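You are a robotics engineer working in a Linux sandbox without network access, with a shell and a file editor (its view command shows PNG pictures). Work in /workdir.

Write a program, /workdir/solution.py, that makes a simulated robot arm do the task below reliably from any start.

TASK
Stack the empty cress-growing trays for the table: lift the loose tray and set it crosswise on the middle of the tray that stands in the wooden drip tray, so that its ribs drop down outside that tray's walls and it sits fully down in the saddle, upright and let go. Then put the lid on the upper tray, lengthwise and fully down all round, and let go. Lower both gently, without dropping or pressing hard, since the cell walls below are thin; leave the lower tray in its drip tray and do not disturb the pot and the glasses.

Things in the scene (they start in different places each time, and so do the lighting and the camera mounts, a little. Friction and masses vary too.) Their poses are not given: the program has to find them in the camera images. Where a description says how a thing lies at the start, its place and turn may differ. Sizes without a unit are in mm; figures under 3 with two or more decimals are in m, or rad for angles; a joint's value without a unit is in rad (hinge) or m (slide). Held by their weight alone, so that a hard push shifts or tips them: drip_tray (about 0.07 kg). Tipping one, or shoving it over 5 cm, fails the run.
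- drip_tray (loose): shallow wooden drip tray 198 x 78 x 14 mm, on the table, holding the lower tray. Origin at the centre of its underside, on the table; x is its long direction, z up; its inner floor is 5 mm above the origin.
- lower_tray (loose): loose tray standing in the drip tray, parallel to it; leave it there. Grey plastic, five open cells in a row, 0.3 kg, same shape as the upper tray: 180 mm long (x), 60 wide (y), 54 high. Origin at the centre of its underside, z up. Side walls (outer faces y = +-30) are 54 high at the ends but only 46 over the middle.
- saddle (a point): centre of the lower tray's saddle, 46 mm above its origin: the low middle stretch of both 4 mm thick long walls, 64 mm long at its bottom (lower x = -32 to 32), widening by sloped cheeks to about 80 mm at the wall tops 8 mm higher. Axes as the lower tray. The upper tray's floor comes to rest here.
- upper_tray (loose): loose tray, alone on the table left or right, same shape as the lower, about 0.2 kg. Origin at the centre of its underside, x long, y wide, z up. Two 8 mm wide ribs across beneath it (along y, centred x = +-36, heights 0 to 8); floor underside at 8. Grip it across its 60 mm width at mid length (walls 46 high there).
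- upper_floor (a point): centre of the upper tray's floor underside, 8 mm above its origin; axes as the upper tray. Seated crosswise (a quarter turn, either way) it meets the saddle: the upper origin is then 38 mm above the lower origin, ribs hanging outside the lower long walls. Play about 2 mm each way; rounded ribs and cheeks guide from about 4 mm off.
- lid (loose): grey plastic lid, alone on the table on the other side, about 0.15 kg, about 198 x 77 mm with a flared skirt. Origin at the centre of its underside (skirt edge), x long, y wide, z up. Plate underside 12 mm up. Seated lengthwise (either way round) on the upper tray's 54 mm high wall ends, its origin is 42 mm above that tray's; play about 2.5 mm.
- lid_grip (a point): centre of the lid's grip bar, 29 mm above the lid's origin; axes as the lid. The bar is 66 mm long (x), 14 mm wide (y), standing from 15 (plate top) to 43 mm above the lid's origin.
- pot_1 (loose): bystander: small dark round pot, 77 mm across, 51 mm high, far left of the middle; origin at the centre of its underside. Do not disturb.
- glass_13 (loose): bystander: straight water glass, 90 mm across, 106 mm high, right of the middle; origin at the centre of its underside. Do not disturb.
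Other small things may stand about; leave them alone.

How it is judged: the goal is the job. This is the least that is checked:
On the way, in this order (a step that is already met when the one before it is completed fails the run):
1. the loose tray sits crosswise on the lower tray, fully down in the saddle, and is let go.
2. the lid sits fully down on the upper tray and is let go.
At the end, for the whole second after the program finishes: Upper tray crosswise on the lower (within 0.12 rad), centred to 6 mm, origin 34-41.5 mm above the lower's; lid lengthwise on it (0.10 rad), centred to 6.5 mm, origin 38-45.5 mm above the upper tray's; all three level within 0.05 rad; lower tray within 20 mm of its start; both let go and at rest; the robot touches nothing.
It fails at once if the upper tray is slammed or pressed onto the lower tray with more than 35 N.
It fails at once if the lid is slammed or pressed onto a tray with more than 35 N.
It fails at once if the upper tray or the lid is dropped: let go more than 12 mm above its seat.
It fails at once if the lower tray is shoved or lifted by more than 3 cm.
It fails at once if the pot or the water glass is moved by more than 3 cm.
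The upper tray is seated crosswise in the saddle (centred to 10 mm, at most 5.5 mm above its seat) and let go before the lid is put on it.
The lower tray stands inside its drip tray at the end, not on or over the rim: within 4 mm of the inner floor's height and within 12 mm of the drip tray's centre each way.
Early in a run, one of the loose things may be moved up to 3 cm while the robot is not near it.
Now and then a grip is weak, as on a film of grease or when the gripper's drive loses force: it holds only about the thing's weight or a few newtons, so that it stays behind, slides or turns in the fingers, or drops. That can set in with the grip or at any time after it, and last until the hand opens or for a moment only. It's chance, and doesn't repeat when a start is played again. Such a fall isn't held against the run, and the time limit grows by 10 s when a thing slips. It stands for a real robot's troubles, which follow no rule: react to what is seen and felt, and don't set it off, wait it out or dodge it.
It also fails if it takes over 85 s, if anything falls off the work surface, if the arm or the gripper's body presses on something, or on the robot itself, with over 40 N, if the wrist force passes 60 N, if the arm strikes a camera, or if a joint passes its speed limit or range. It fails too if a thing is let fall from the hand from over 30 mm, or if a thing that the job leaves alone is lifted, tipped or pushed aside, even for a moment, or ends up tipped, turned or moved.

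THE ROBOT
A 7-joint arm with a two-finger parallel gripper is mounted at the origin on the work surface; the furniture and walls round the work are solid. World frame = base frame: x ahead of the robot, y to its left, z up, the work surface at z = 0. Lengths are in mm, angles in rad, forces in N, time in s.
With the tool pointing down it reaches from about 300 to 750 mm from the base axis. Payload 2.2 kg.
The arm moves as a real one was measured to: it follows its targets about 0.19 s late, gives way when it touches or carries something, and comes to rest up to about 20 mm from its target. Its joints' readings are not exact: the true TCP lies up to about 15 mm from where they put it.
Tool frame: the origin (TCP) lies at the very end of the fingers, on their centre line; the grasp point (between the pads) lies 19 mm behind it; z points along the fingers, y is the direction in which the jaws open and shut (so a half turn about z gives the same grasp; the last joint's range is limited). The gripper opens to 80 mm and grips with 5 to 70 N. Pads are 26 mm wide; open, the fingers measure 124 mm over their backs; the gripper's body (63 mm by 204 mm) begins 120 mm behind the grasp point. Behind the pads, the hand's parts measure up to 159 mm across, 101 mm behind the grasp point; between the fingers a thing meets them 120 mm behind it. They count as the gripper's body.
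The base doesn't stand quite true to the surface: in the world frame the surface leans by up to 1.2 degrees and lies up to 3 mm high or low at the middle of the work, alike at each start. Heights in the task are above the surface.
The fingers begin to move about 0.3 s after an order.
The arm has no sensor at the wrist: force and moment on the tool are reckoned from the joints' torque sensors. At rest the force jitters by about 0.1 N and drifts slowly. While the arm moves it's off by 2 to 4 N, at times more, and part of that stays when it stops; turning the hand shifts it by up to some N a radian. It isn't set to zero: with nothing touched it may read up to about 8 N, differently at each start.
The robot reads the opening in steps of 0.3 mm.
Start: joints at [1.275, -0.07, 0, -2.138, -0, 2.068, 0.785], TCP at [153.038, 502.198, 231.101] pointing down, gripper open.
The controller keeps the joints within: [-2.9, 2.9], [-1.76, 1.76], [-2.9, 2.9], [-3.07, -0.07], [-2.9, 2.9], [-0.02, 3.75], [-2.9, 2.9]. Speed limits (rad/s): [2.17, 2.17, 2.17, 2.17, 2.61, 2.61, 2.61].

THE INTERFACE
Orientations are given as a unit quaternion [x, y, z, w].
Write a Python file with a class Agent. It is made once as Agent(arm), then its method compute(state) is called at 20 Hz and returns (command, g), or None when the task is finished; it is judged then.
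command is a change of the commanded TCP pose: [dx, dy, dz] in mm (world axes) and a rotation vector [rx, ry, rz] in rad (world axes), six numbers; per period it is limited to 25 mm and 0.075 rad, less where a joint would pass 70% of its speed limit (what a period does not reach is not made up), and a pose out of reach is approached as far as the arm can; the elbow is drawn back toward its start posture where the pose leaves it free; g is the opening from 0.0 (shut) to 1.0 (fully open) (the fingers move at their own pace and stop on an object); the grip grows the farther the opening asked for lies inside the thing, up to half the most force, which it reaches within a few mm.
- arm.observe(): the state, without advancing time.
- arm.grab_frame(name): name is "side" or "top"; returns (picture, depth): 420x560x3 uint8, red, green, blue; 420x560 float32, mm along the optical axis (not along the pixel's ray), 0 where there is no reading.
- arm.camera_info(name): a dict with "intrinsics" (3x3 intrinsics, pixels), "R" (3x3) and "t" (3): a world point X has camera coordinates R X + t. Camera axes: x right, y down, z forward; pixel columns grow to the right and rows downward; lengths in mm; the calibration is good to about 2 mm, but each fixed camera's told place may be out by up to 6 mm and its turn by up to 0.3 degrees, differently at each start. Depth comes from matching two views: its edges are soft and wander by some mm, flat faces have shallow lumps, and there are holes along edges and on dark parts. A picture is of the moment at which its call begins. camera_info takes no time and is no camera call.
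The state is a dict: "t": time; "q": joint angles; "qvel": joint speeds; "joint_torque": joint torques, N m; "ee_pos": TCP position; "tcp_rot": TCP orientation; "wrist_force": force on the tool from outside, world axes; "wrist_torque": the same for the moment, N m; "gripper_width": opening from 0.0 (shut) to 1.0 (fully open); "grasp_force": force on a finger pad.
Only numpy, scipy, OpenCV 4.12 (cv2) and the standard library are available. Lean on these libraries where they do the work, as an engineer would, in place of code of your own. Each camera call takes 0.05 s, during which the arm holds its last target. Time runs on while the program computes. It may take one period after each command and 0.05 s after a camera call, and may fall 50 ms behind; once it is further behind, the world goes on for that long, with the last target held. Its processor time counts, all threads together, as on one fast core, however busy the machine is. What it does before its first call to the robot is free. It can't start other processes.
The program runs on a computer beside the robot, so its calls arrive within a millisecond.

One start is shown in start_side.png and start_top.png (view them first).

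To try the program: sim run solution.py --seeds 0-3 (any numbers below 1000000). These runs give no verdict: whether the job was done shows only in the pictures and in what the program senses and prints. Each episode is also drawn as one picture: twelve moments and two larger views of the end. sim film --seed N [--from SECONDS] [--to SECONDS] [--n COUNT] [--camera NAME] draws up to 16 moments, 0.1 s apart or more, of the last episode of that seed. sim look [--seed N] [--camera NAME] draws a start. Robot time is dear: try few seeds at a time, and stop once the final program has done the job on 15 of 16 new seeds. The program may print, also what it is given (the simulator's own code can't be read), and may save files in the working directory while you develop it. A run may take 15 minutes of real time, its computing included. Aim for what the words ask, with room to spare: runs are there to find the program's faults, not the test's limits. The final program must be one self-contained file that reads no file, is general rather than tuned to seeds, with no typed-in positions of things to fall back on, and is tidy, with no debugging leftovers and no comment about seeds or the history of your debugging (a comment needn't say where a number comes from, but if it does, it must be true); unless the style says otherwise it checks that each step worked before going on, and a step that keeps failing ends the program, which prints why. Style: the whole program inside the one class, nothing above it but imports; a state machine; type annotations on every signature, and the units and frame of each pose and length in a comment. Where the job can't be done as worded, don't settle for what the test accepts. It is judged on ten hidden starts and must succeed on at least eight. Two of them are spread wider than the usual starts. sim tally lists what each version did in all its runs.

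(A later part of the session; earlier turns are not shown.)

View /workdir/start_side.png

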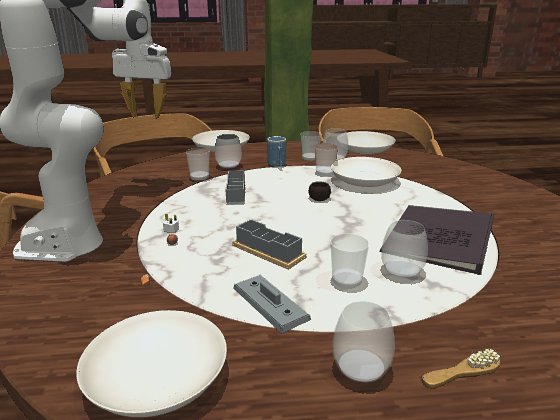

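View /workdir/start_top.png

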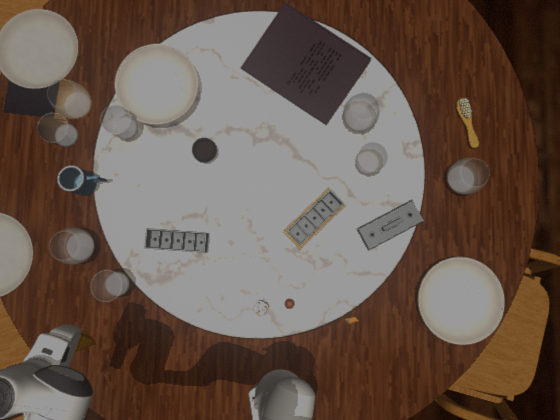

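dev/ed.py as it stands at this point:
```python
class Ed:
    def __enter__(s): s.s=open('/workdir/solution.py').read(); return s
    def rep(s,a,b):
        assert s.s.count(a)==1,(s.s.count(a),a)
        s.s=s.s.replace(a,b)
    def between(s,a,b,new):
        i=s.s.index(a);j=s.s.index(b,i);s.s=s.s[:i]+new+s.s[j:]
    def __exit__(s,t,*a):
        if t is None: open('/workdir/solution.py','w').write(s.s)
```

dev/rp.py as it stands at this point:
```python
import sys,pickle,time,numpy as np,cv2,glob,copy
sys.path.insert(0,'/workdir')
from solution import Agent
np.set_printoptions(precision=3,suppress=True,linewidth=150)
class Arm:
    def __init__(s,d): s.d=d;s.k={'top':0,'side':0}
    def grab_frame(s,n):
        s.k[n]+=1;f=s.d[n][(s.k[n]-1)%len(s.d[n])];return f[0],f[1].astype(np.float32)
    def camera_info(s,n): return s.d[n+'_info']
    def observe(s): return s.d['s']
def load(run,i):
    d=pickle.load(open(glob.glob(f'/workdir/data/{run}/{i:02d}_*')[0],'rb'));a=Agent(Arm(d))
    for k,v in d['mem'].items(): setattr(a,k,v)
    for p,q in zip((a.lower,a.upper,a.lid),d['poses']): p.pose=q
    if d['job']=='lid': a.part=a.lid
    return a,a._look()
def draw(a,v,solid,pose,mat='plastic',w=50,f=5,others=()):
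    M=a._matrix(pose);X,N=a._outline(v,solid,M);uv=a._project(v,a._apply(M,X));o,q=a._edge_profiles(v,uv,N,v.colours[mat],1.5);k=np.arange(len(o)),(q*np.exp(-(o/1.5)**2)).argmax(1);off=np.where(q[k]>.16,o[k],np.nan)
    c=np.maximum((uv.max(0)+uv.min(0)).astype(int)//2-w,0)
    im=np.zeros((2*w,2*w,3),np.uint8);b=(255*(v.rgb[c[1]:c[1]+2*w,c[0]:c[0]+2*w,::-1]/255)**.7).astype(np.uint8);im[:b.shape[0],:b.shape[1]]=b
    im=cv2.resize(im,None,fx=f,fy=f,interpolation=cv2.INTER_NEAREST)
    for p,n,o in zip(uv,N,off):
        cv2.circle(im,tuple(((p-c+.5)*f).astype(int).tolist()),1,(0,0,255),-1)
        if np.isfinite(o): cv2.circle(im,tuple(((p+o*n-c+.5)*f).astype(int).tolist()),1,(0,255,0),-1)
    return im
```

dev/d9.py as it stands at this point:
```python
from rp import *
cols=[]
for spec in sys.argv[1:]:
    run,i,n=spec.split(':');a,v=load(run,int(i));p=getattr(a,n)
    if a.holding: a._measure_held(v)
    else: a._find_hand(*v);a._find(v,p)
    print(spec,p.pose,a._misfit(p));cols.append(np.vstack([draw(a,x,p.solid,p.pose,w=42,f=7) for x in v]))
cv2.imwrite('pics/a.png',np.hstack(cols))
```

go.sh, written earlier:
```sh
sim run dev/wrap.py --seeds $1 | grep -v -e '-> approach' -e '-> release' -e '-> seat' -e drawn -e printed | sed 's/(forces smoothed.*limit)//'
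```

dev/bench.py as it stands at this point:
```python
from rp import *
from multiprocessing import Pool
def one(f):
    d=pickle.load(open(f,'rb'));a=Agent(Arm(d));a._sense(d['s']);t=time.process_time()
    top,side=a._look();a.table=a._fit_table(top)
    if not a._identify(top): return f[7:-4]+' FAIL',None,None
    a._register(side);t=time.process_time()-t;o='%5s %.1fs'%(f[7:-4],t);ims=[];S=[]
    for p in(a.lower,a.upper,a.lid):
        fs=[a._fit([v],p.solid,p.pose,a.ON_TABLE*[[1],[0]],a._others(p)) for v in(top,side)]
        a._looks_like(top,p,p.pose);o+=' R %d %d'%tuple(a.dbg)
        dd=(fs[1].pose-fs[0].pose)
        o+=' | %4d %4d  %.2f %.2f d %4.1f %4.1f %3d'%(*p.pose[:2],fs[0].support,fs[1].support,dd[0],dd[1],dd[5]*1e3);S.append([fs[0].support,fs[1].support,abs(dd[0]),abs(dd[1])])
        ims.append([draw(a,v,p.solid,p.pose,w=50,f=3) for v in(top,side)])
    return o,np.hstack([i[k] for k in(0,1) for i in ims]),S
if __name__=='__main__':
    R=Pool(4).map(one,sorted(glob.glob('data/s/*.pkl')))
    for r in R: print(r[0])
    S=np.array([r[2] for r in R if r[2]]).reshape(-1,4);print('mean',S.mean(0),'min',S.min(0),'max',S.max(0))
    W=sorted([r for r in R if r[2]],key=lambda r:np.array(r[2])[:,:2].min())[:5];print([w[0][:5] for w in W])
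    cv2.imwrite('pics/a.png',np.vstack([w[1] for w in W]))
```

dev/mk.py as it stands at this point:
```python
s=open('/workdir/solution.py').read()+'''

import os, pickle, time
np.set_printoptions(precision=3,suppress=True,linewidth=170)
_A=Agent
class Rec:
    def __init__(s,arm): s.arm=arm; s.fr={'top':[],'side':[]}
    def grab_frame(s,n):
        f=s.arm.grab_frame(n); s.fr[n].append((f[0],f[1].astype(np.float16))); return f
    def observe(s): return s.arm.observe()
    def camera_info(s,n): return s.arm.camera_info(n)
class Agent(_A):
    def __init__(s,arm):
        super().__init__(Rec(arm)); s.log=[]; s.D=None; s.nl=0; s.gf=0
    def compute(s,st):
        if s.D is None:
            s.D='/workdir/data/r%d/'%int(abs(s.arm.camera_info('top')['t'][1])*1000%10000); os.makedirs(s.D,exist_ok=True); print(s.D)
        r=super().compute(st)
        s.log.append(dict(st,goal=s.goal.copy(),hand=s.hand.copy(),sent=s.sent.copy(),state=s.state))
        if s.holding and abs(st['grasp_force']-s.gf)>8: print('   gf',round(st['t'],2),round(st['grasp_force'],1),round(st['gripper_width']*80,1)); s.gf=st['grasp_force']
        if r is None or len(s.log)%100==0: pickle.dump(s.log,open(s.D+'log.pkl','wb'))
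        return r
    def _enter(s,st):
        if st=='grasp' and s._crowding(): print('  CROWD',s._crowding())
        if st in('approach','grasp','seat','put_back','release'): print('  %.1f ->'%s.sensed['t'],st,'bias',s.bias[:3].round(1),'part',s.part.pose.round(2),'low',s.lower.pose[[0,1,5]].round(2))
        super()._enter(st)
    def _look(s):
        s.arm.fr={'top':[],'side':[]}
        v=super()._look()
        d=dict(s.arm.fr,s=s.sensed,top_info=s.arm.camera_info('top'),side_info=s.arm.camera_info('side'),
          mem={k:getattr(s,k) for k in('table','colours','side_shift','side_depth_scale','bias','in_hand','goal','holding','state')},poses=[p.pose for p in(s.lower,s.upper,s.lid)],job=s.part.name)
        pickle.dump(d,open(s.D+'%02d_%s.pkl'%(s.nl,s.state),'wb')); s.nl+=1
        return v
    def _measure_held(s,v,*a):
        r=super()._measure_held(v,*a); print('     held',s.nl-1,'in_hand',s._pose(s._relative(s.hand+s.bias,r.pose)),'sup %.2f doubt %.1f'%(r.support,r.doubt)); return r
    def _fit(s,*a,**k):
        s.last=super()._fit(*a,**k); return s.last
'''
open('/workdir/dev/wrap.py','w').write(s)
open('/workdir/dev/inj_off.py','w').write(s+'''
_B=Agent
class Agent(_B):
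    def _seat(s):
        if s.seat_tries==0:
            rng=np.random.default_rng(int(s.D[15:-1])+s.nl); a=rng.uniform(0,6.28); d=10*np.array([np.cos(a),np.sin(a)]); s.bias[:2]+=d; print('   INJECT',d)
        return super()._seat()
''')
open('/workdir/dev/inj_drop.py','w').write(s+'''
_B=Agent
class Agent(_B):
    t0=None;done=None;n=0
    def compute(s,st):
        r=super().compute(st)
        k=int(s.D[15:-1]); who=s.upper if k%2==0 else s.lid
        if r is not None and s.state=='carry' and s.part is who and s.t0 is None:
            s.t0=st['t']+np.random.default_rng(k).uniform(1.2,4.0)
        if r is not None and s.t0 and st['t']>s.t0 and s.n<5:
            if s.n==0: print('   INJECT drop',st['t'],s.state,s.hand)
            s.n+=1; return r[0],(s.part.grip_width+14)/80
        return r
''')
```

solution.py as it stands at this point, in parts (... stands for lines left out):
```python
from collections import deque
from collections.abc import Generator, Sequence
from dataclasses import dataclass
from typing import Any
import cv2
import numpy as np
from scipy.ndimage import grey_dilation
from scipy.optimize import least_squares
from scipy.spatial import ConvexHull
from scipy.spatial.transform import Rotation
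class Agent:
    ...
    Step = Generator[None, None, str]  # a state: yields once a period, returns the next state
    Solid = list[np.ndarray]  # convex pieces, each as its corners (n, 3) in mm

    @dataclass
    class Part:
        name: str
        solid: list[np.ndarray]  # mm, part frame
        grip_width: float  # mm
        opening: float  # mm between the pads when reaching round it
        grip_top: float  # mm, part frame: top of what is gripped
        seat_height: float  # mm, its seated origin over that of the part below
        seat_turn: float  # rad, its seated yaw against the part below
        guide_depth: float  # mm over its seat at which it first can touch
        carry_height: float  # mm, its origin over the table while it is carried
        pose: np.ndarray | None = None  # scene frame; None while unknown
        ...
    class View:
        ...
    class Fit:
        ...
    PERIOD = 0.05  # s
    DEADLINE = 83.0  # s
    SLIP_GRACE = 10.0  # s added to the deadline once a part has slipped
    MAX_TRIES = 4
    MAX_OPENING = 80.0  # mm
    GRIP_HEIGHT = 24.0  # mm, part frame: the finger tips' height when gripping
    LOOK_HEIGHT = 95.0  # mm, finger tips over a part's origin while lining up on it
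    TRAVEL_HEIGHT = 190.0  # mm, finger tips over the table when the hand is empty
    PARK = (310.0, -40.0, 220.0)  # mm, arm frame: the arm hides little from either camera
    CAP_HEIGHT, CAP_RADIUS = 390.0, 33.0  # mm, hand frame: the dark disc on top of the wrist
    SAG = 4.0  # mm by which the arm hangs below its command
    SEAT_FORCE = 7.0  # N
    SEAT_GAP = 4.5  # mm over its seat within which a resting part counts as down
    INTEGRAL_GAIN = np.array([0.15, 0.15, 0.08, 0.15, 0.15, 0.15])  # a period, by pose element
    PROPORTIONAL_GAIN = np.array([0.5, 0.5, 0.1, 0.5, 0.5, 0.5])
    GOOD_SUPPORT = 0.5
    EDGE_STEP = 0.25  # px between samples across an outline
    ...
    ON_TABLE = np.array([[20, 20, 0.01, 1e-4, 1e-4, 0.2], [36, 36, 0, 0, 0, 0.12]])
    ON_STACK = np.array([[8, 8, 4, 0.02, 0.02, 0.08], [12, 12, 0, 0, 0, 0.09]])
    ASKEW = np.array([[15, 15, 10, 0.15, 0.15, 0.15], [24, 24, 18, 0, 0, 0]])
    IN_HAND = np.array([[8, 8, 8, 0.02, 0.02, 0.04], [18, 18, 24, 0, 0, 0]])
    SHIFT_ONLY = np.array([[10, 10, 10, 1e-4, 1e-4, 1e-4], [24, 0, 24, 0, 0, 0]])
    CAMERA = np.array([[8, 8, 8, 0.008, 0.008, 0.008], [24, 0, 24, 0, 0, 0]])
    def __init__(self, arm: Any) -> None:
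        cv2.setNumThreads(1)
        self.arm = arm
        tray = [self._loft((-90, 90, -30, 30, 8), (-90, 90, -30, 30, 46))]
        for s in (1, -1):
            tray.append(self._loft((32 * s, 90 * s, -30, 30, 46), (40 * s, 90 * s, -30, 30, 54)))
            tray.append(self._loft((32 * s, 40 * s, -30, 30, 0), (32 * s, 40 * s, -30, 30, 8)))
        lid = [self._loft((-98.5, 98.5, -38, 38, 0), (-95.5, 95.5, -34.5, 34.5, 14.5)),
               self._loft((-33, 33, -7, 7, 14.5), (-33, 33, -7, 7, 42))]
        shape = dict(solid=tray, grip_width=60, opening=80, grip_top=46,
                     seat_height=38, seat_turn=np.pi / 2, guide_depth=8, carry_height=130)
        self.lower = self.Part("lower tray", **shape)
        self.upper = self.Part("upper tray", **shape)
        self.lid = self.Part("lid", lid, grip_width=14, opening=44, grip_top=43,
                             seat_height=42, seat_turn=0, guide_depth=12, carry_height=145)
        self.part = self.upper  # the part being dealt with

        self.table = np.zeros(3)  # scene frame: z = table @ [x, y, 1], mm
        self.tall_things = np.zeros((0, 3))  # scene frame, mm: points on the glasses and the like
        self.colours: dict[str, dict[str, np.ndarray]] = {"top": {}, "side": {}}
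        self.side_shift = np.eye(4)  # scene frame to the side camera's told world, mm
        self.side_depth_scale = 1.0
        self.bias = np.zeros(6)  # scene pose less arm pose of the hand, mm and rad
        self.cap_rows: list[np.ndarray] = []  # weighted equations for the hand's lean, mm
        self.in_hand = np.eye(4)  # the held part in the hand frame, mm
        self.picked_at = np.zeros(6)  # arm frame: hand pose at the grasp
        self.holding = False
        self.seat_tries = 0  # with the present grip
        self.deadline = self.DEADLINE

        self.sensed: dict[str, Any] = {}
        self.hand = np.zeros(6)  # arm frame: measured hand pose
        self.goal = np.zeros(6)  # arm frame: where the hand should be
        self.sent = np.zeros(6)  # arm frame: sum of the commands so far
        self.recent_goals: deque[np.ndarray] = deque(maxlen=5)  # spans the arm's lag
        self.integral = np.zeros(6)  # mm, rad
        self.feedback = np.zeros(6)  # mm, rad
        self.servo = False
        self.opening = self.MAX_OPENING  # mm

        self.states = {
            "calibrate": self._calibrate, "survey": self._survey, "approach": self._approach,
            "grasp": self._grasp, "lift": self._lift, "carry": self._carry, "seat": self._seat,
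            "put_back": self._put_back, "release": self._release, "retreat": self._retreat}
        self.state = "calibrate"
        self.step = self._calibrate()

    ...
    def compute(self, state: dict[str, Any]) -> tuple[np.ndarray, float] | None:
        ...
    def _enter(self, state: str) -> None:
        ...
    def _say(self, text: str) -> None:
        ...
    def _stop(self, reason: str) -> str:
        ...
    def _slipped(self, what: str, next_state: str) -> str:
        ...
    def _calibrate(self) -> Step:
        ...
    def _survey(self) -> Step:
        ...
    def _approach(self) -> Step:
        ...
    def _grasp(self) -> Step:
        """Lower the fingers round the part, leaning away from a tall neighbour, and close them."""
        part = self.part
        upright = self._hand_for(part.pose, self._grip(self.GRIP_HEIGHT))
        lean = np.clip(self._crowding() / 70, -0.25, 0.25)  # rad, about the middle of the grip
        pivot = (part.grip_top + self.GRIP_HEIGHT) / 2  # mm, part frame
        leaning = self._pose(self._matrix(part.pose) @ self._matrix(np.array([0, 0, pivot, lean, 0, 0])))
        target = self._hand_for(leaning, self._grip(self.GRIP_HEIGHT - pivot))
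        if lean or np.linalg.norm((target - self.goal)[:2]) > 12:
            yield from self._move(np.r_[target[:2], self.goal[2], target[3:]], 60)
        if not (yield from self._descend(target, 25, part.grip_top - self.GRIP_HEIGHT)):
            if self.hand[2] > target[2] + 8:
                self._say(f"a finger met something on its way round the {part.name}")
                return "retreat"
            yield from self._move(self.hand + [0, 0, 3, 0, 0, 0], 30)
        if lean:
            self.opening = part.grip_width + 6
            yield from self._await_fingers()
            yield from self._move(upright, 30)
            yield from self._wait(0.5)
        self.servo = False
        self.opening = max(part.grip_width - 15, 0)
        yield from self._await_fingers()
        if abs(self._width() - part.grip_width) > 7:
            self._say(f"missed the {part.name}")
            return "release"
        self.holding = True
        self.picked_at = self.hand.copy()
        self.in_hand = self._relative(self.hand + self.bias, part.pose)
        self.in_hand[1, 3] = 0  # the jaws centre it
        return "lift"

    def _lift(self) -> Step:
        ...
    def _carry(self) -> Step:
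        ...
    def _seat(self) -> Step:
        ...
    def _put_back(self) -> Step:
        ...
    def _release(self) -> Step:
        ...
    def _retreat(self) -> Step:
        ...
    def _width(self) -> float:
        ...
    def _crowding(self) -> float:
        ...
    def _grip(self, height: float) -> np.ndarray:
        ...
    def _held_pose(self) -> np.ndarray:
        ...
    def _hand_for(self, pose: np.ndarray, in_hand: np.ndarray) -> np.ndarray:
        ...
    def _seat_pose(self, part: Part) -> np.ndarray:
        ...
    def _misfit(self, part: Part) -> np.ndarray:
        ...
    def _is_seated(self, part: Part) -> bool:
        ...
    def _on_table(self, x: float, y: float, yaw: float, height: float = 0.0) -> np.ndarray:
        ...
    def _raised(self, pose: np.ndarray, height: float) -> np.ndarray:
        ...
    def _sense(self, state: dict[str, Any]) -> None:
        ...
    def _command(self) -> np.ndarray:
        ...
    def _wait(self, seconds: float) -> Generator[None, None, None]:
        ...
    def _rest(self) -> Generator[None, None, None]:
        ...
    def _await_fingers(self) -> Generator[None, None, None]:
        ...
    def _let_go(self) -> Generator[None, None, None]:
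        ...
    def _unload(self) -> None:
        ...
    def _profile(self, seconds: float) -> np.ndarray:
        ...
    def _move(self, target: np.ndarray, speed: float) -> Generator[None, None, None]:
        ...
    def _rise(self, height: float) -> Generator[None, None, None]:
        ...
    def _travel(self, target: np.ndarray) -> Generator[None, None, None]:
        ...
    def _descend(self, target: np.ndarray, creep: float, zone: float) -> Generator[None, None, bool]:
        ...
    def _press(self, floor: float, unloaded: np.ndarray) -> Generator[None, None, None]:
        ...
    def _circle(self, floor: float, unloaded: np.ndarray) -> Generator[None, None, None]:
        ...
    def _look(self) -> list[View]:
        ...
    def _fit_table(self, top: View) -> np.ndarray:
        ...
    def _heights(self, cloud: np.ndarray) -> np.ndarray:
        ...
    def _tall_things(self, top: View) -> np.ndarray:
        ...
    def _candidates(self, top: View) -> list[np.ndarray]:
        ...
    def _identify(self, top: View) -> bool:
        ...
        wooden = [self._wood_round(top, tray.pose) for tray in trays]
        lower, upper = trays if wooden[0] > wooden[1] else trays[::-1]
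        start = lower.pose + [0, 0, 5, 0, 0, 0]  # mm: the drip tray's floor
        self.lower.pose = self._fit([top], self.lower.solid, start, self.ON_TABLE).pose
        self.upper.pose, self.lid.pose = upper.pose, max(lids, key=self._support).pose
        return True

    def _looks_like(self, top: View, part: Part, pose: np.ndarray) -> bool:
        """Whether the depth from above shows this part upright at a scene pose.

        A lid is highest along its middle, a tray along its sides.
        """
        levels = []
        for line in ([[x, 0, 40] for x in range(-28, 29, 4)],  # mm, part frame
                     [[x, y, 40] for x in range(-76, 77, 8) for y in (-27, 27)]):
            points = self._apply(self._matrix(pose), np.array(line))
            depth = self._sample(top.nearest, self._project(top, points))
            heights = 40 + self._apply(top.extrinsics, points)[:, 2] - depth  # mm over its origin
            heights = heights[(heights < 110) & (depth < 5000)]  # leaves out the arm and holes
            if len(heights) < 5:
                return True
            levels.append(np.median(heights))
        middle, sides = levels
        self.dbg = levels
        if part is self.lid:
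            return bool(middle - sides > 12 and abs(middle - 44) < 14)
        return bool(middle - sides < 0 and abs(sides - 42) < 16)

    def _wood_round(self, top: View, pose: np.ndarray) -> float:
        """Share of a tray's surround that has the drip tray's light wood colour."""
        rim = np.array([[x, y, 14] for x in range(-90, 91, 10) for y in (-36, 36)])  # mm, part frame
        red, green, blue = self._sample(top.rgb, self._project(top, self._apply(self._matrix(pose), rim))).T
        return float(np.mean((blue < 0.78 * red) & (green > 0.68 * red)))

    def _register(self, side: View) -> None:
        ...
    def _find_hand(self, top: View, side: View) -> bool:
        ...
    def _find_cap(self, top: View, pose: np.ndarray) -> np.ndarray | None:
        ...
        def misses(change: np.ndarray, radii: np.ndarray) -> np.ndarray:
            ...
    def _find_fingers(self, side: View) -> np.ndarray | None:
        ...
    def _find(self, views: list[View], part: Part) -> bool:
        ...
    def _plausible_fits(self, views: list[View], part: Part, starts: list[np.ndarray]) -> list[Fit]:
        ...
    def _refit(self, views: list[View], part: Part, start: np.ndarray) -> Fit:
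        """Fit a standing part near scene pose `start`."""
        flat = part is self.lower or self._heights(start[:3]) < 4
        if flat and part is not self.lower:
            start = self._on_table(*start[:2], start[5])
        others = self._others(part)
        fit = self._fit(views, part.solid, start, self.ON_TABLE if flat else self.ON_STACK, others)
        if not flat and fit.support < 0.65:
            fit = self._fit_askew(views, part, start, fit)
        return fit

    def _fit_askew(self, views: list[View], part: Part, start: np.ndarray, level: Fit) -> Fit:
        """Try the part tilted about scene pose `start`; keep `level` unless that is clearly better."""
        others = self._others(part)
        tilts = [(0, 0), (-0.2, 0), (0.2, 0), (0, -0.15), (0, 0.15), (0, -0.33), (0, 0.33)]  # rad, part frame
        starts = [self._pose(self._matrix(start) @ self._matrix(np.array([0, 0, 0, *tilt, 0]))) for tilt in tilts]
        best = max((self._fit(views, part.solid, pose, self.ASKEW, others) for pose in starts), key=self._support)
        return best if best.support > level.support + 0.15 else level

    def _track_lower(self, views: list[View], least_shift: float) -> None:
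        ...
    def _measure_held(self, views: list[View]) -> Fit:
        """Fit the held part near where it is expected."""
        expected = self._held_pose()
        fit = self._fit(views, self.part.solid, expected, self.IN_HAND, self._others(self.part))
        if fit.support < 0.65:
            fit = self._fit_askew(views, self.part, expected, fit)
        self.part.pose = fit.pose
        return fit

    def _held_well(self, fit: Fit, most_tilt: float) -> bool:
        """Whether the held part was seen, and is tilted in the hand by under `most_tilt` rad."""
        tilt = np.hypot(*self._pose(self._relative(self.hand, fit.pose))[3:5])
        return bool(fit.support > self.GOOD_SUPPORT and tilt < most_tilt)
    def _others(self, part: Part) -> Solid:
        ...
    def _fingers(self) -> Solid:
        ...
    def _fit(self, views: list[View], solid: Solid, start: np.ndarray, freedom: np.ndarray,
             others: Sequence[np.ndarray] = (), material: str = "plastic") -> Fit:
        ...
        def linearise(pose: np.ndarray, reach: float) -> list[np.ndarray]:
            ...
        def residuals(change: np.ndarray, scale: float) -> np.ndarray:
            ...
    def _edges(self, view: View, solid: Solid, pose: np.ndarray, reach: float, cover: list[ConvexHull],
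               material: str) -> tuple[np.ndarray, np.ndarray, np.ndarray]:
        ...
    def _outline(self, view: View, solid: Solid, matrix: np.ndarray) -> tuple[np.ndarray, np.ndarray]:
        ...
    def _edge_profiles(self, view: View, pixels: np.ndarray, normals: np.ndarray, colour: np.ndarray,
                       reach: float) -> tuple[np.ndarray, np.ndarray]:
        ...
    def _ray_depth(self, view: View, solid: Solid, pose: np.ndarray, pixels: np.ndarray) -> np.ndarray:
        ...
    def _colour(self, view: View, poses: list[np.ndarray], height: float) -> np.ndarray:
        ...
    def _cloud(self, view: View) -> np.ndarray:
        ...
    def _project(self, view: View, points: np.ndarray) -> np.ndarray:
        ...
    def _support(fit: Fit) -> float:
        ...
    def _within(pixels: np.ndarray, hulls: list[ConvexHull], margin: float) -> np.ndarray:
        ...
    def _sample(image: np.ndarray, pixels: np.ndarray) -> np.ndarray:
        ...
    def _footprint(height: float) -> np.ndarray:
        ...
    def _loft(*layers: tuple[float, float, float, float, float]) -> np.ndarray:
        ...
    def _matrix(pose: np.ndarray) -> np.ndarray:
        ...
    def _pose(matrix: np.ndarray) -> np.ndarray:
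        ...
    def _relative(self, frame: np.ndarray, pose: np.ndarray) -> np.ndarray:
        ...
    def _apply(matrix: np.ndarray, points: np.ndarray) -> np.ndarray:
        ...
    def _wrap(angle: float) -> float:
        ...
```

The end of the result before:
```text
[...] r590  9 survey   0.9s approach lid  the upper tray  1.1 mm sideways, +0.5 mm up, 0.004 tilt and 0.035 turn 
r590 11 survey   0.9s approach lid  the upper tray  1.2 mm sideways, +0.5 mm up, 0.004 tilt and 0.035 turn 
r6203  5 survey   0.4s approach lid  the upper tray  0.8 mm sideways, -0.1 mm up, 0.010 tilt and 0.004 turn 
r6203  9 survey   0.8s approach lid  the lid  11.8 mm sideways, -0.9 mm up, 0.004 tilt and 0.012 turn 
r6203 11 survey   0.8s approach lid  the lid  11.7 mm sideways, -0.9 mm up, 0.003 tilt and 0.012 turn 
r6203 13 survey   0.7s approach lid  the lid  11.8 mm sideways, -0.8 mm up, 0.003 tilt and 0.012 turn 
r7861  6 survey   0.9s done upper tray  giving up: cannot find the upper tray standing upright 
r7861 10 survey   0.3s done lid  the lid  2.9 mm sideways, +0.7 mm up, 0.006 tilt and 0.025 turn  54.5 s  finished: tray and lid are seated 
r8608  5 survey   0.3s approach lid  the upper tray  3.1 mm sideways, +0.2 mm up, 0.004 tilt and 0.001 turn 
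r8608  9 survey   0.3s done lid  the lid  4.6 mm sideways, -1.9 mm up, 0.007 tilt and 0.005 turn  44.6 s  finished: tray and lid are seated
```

```bash
cd /workdir/dev; python3 - <<'E'
from ed import Ed
with Ed() as e:
    e.rep("""        if not flat and fit.support < 0.65:
            fit = self._fit_askew(views, part, start, fit)
""","""        if flat:
            return fit
        if np.linalg.norm((fit.pose - self._seat_pose(part))[:2]) > 7:  # too far off to lie level
            return self._fit_askew(views, part, fit.pose, fit, 0.0)
        if fit.support < 0.65:
            return self._fit_askew(views, part, start, fit, 0.15)
""")
    e.rep("self._fit_askew(views, self.part, expected, fit)","self._fit_askew(views, self.part, expected, fit, 0.15)")
    e.rep("level: Fit) -> Fit:","level: Fit, margin: float) -> Fit:")
    e.rep("keep `level` unless that is clearly better.","keep `level` unless that gains `margin` in support.")
    e.rep("level.support + 0.15","level.support + margin")
    e.rep("self.hand[2] > target[2] + 8","self.hand[2] > target[2] + 12")
    e.rep("return bool(middle - sides < 0 and abs(sides - 42) < 16)","return bool(middle - sides < 4 and abs(middle - 21) < 14)")
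E
cd ..; cat > dev/d11.py <<'E'
from rp import *
import os
for r in sorted(os.listdir('data')):
    if r[0]!='r':continue
    o=r
    for f in sorted(glob.glob(f'data/{r}/*survey*'))[1:]:
        a,v=load(r,int(f.split('/')[-1][:2]));a._find_hand(*v);ok=a._find(v,a.part);a._looks_like(v[0],a.part,a.part.pose);o+=' | %s %s %d/%d %s'%(a.part.name[:3],ok,*a.dbg,a._misfit(a.part).round(2) if r=='r6203' else '')
    print(o)
E
python3 dev/d11.py; python3 dev/d9.py r6203:9:lid r2220:5:upper r7861:6:upper
```

View /workdir/pics/a.png

```text
r1651 | upp True 20/34  | lid True 42/16 
r1895 | upp True 18/34  | lid False -19/-18 
r2220 | upp True 21/25  | lid True 43/17 
r3359 | upp True 19/30  | lid True 44/17 
r3985 | upp True 19/33  | lid True 41/15 
r4393 | upp True 21/33  | lid True 45/18 
r590 | upp True 16/30  | upp True 19/29  | upp True 18/30  | upp True 18/30 
r6203 | upp True 19/28 [ 0.85 -0.07  0.01  0.  ] | lid True 45/15 [12.65  2.86  0.21  0.01] | lid True 45/14 [12.61  2.84  0.21  0.01] | lid True 45/14 [12.66  2.88  0.21  0.01]
r7861 | upp True 17/24  | lid True 42/16 
r8608 | upp True 15/31  | lid True 43/16 
r6203:9:lid [526.659 -18.286  89.889  -0.098  -0.195   1.142] [12.648  2.863  0.212  0.008]
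r2220:5:upper [467.173  85.15   45.051  -0.004   0.002  -2.275] [ 1.528 -0.313  0.005  0.027]
r7861:6:upper [472.515 -19.107  50.207  -0.016  -0.      0.789] [1.062 0.691 0.008 0.009]
```

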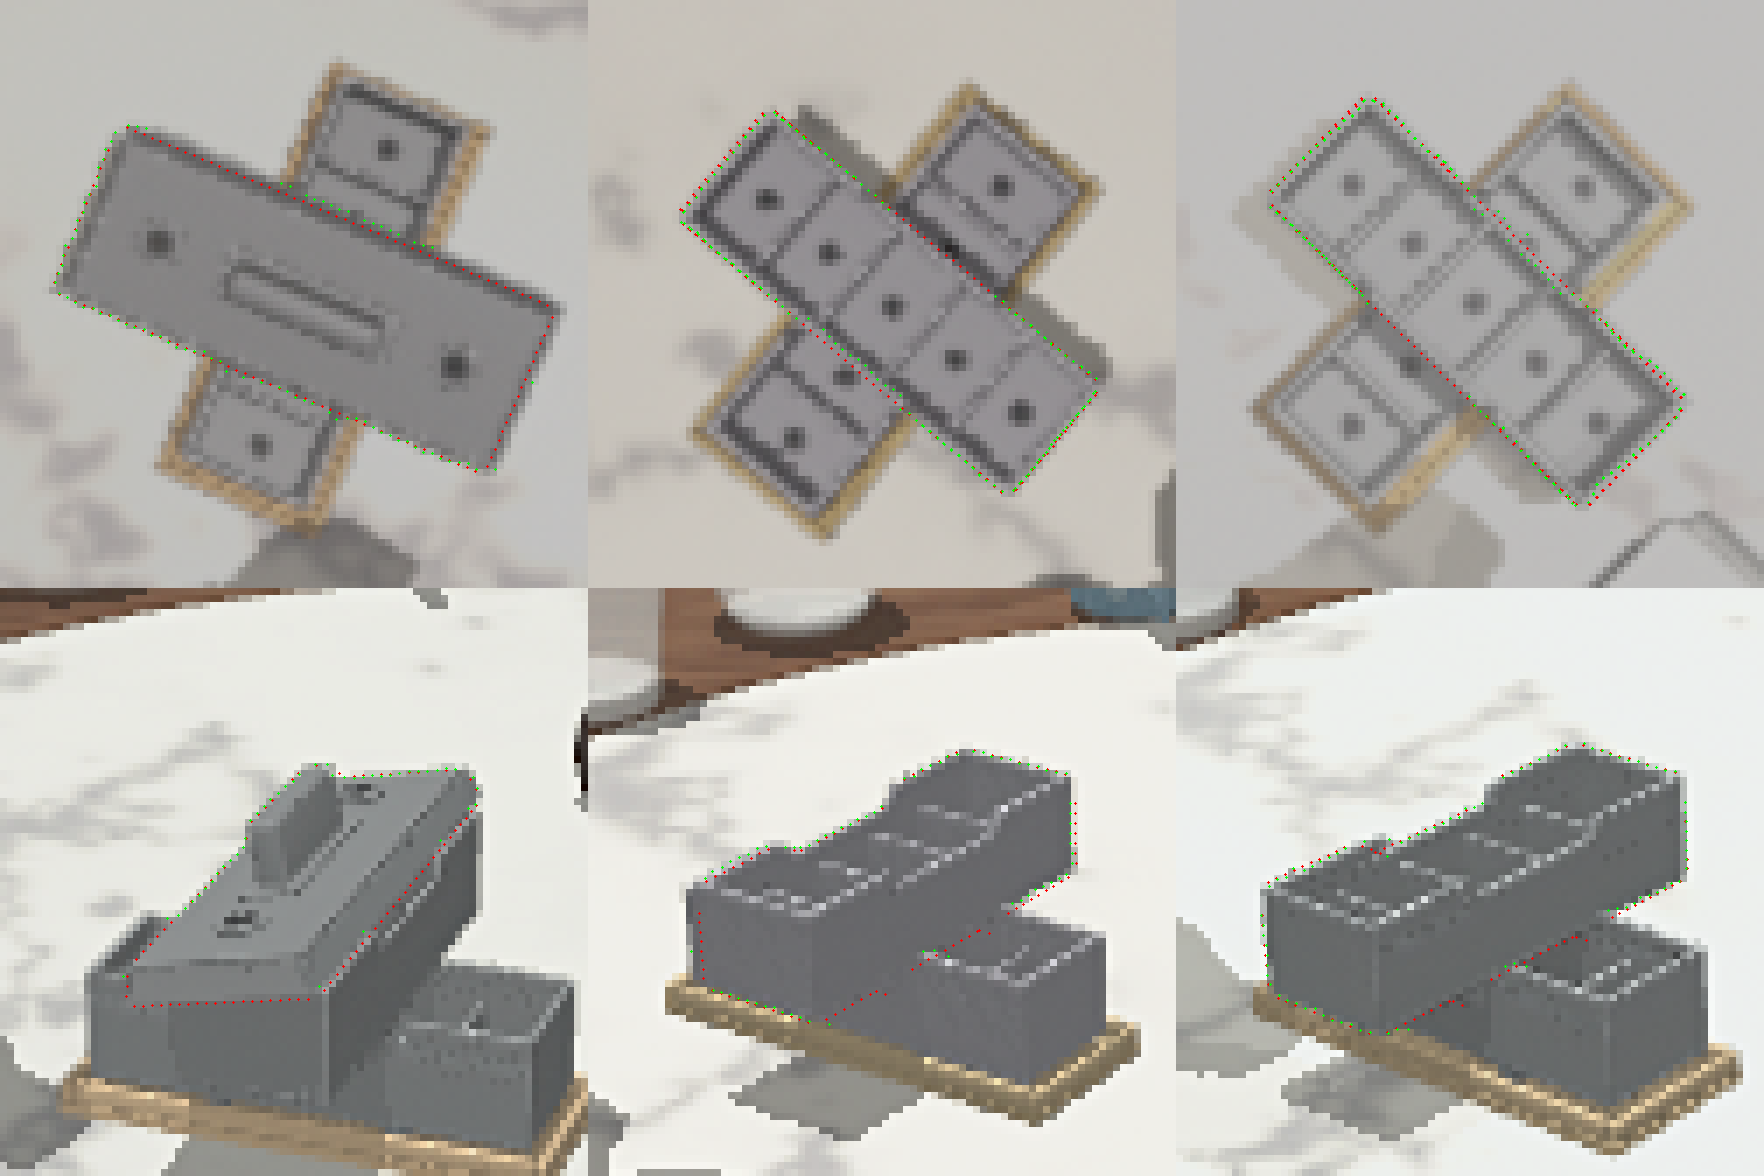

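```bash
cd /workdir/dev; python3 - <<'E'
from ed import Ed
with Ed() as e:
    e.between("    def _looks_like(","    def _wood_round(",'''    def _looks_like(self, top: View, part: Part, pose: np.ndarray) -> bool:
        """Whether the depth from above fits this part standing upright at a scene pose."""
        line = np.array([[x, 0, part.middle_height] for x in range(-28, 29, 4)])  # mm, part frame
        points = self._apply(self._matrix(pose), line)
        depth = self._sample(top.nearest, self._project(top, points))
        excess = self._apply(top.extrinsics, points)[:, 2] - depth  # mm higher than expected
        excess = excess[(excess < 110) & (depth < 5000)]  # leaves out the arm and holes
        return len(excess) < 5 or bool(abs(np.median(excess)) < 12)

''')
    e.rep("        grip_width: float  # mm\n","        middle_height: float  # mm, part frame: how high its middle reads in the depth from above\n        grip_width: float  # mm\n")
    e.rep("solid=tray, ","solid=tray, middle_height=20, ")
    e.rep('"lid", lid, ','"lid", lid, middle_height=43, ')
E
cd ..; python3 dev/mk.py; sed -i "s/;o+=' R %d %d'%tuple(a.dbg)//" dev/bench.py;  OMP_NUM_THREADS=1 python3 dev/bench.py | grep -e FAIL -e mean; rm -rf data/r*; sed -i 's/uniform(1.2,4.0)/uniform(1.2,4.0 if k in(590,6203) else 3)/' dev/mk.py; python3 dev/mk.py; sh dev/go.sh 16,19,21,22,26,30 inj_drop | grep -v -e ' held ' -e ' gf '
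```

```text
mean [0.96  0.956 0.4   0.634] min [0.711 0.756 0.003 0.01 ] max [1.    1.    3.947 6.006]
seed 16: ran (39.35 s, 2.15 s of it while the program computed)
  peaks : {'wrist_N': 6.94, 'joint_speed': 0.6}
    /workdir/data/r590/
      7.8 -> grasp bias [-11.1   0.5  -8.2] part [431.82 229.92  -6.23  -0.02  -0.     1.45] low [601.84  58.45   2.8 ]
       INJECT drop 15.2667 seat [611.798  56.333 156.44   -0.026  -0.007   1.228]
     16.2 s  the upper tray has left the fingers
     18.4 s  the upper tray is off its seat by 2.1 mm sideways, +0.8 mm up, 0.007 rad of tilt and 0.025 rad of turn
      21.4 -> grasp bias [-4.   3.8 -6.1] part [ 538.8  -190.86    0.56   -0.02   -0.      0.12] low [601.43  59.6    2.8 ]
     33.7 s  the lid rests -5.2 mm from its seat's height
     37.7 s  the lid is off its seat by 4.6 mm sideways, -5.0 mm up, 0.008 rad of tilt and 0.009 rad of turn
     37.7 s  finished: tray and lid are seated
seed 19: ran (38.03 s, 2.28 s of it while the program computed)
  peaks : {'wrist_N': 7.18, 'joint_speed': 0.68}
    /workdir/data/r6203/
      7.8 -> grasp bias [-4.9 12.7 -0.3] part [457.55 229.33  -0.78  -0.01  -0.     0.83] low [533.21 -29.68   2.72]
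     19.8 s  the upper tray rests +0.7 mm from its seat's height
     23.7 s  the upper tray is off its seat by 0.9 mm sideways, -0.2 mm up, 0.010 rad of tilt and 0.005 rad of turn
      26.6 -> grasp bias [ 3.  20.1 -1.7] part [ 506.47 -262.76    4.64   -0.01   -0.      1.32] low [533.23 -29.62   2.72]
       INJECT drop 32.975 carry [538.492 -49.511 171.332   0.02    0.014   1.171]
     33.9 s  the lid has turned in the fingers
      33.9 -> put_back bias [ 3.  20.1 -1.7] part [525.07 -26.71 153.05   0.01   0.02   1.14] low [533.23 -29.62   2.72]
     34.3 s  the lid has left the fingers
     36.2 s  the lid is off its seat by 4.7 mm sideways, -0.6 mm up, 0.001 rad of tilt and 0.001 rad of turn
     36.2 s  finished: tray and lid are seated
seed 21: ran (61.55 s, 4.75 s of it while the program computed)
  peaks : {'wrist_N': 7.33, 'joint_speed': 0.7}
    /workdir/data/r4494/
      8.5 -> grasp bias [ 6.9 16.2  5.5] part [ 592.48 -374.27   12.39   -0.01   -0.      1.54] low [518.82 -59.64   2.61]
       INJECT drop 15.2083 carry [518.229 -77.487 157.521   0.009   0.031   1.07 ]
     16.1 s  the upper tray has left the fingers
     18.0 s  the upper tray is off its seat by 52.6 mm sideways, -11.0 mm up, 0.440 rad of tilt and 0.004 rad of turn
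      22.3 -> grasp bias [ 3.6 14.4  8.5] part [ 488.81 -101.86   41.95    0.35   -0.26    1.02] low [520.25 -59.85   2.54]
     34.4 s  the upper tray rests +0.9 mm from its seat's height
     38.3 s  the upper tray is off its seat by 3.5 mm sideways, +0.5 mm up, 0.008 rad of tilt and 0.001 rad of turn
      43.2 -> grasp bias [-3.4  9.8  7.3] part [541.43 315.     6.52  -0.01  -0.     2.62] low [520.24 -59.78   2.54]
     56.1 s  the lid rests +1.5 mm from its seat's height
     59.8 s  the lid is off its seat by 3.6 mm sideways, +1.1 mm up, 0.007 rad of tilt and 0.009 rad of turn
     59.8 s  finished: tray and lid are seated
seed 22: ran (20.31 s, 3.06 s of it while the program computed)
  peaks : {'wrist_N': 4.23, 'joint_speed': 0.53}
    /workdir/data/r8148/
      8.1 -> grasp bias [-7.4  1.6  3.8] part [420.   322.2    2.15  -0.01  -0.     2.16] low [445.48  11.37   0.56]
       INJECT drop 13.675 carry [432.469 319.777 150.666  -0.017  -0.012   2.154]
     14.6 s  the upper tray has left the fingers
     16.8 s  giving up: cannot find the upper tray standing upright
seed 26: ran (61.93 s, 4.58 s of it while the program computed)
  peaks : {'wrist_N': 8.74, 'joint_speed': 0.61}
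    /workdir/data/r560/
      8.8 -> grasp bias [-13.2   6.9   4.9] part [378.36 259.57   5.53  -0.01   0.     2.34] low [638.15  22.53   0.09]
       INJECT drop 15.15 carry [502.81  182.09  160.774  -0.006  -0.016   2.085]
     16.1 s  the upper tray has left the fingers
     19.2 s  the upper tray is off its seat by 49.5 mm sideways, -11.7 mm up, 0.459 rad of tilt and 0.092 rad of turn
      24.2 -> grasp bias [-12.5  17.7   1.8] part [629.15  71.68  38.46  -0.47  -0.05   1.71] low [636.55  22.43   0.07]
     36.4 s  the upper tray rests -0.8 mm from its seat's height
     40.7 s  the upper tray is off its seat by 0.7 mm sideways, -0.9 mm up, 0.001 rad of tilt and 0.009 rad of turn
      43.6 -> grasp bias [-7.3 16.2  3.7] part [ 404.33 -248.11   10.86   -0.01    0.      0.81] low [635.97  22.27   0.08]
     56.3 s  the lid rests -2.3 mm from its seat's height
     60.3 s  the lid is off its seat by 1.5 mm sideways, -0.4 mm up, 0.003 rad of tilt and 0.004 rad of turn
     60.3 s  finished: tray and lid are seated
seed 30: ran (58.78 s, 3.23 s of it while the program computed)
  peaks : {'wrist_N': 7.72, 'joint_speed': 0.67}
    /workdir/data/r2931/
      10.1 -> grasp bias [-2.2  5.2 -8.3] part [ 461.57 -374.05   -0.77   -0.01    0.      2.45] low [ 463.54 -105.17    2.78]
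     23.0 s  the upper tray rests +1.1 mm from its seat's height
     26.7 s  the upper tray is off its seat by 1.7 mm sideways, +0.8 mm up, 0.010 rad of tilt and 0.004 rad of turn
      29.8 -> grasp bias [-14.5  -0.5  -5.7] part [423.09 259.58  -9.07  -0.01   0.     2.25] low [ 463.56 -105.11    2.78]
       INJECT drop 35.7 carry [443.989 252.737 168.972  -0.023  -0.006   2.226]
     36.5 s  the lid has left the fingers
     39.1 s  the upper tray is off its seat by 1.5 mm sideways, +0.6 mm up, 0.005 rad of tilt and 0.003 rad of turn
      42.2 -> grasp bias [-11.6   3.3  -9.5] part [466.23 114.58  -7.3   -0.01   0.     1.73] low [ 463.54 -105.17    2.78]
     53.7 s  the lid rests +0.8 mm from its seat's height
     57.2 s  the lid is off its seat by 4.1 mm sideways, +1.0 mm up, 0.004 rad of tilt and 0.010 rad of turn
     57.2 s  finished: tray and lid are seated
6 run
```

```bash
cd /workdir; ls data/r590 | tr '\n' ' '; python3 dev/d9.py r590:5:upper r590:8:lid r590:9:lid; python3 - <<'E'
import sys;sys.path.insert(0,'dev')
from rp import *
a,v=load('r8148',4);print(np.array(a._candidates(v[0])));cv2.imwrite('pics/b.png',cv2.resize(np.hstack([v[0].rgb[130:330,110:390,::-1],v[1].rgb[120:320,140:420,::-1]]).astype(np.uint8),None,fx=3,fy=3))
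E
```

View /workdir/pics/a.png

View /workdir/pics/b.png

```text
00_calibrate.pkl 01_survey.pkl 02_approach.pkl 03_lift.pkl 04_carry.pkl 05_survey.pkl 06_approach.pkl 07_lift.pkl 08_carry.pkl 09_survey.pkl log.pkl r590:5:upper [600.208  61.852  40.331  -0.022  -0.004  -1.892] [3.216 0.792 0.007 0.022]
r590:8:lid [593.061  69.278 141.977   0.009  -0.006   1.227] [ 9.158 60.5    0.026  0.022]
r590:9:lid [603.086  58.955  76.672  -0.015  -0.008   1.258] [ 4.556 -4.965  0.008  0.009]
[[ 514.792 -314.299   11.831   -0.017    0.004    0.916]
 [ 444.988   10.011    9.701   -0.009   -0.003    0.524]
 [ 371.574  171.118   46.711   -0.032   -0.017    2.225]
 [ 881.082 -214.659   12.207   -0.075    0.486    0.131]
 [ 860.924  355.7      7.328   -0.025   -0.012    2.225]
 [ 877.472 -264.921   14.525    0.104    0.429    2.88 ]]
```

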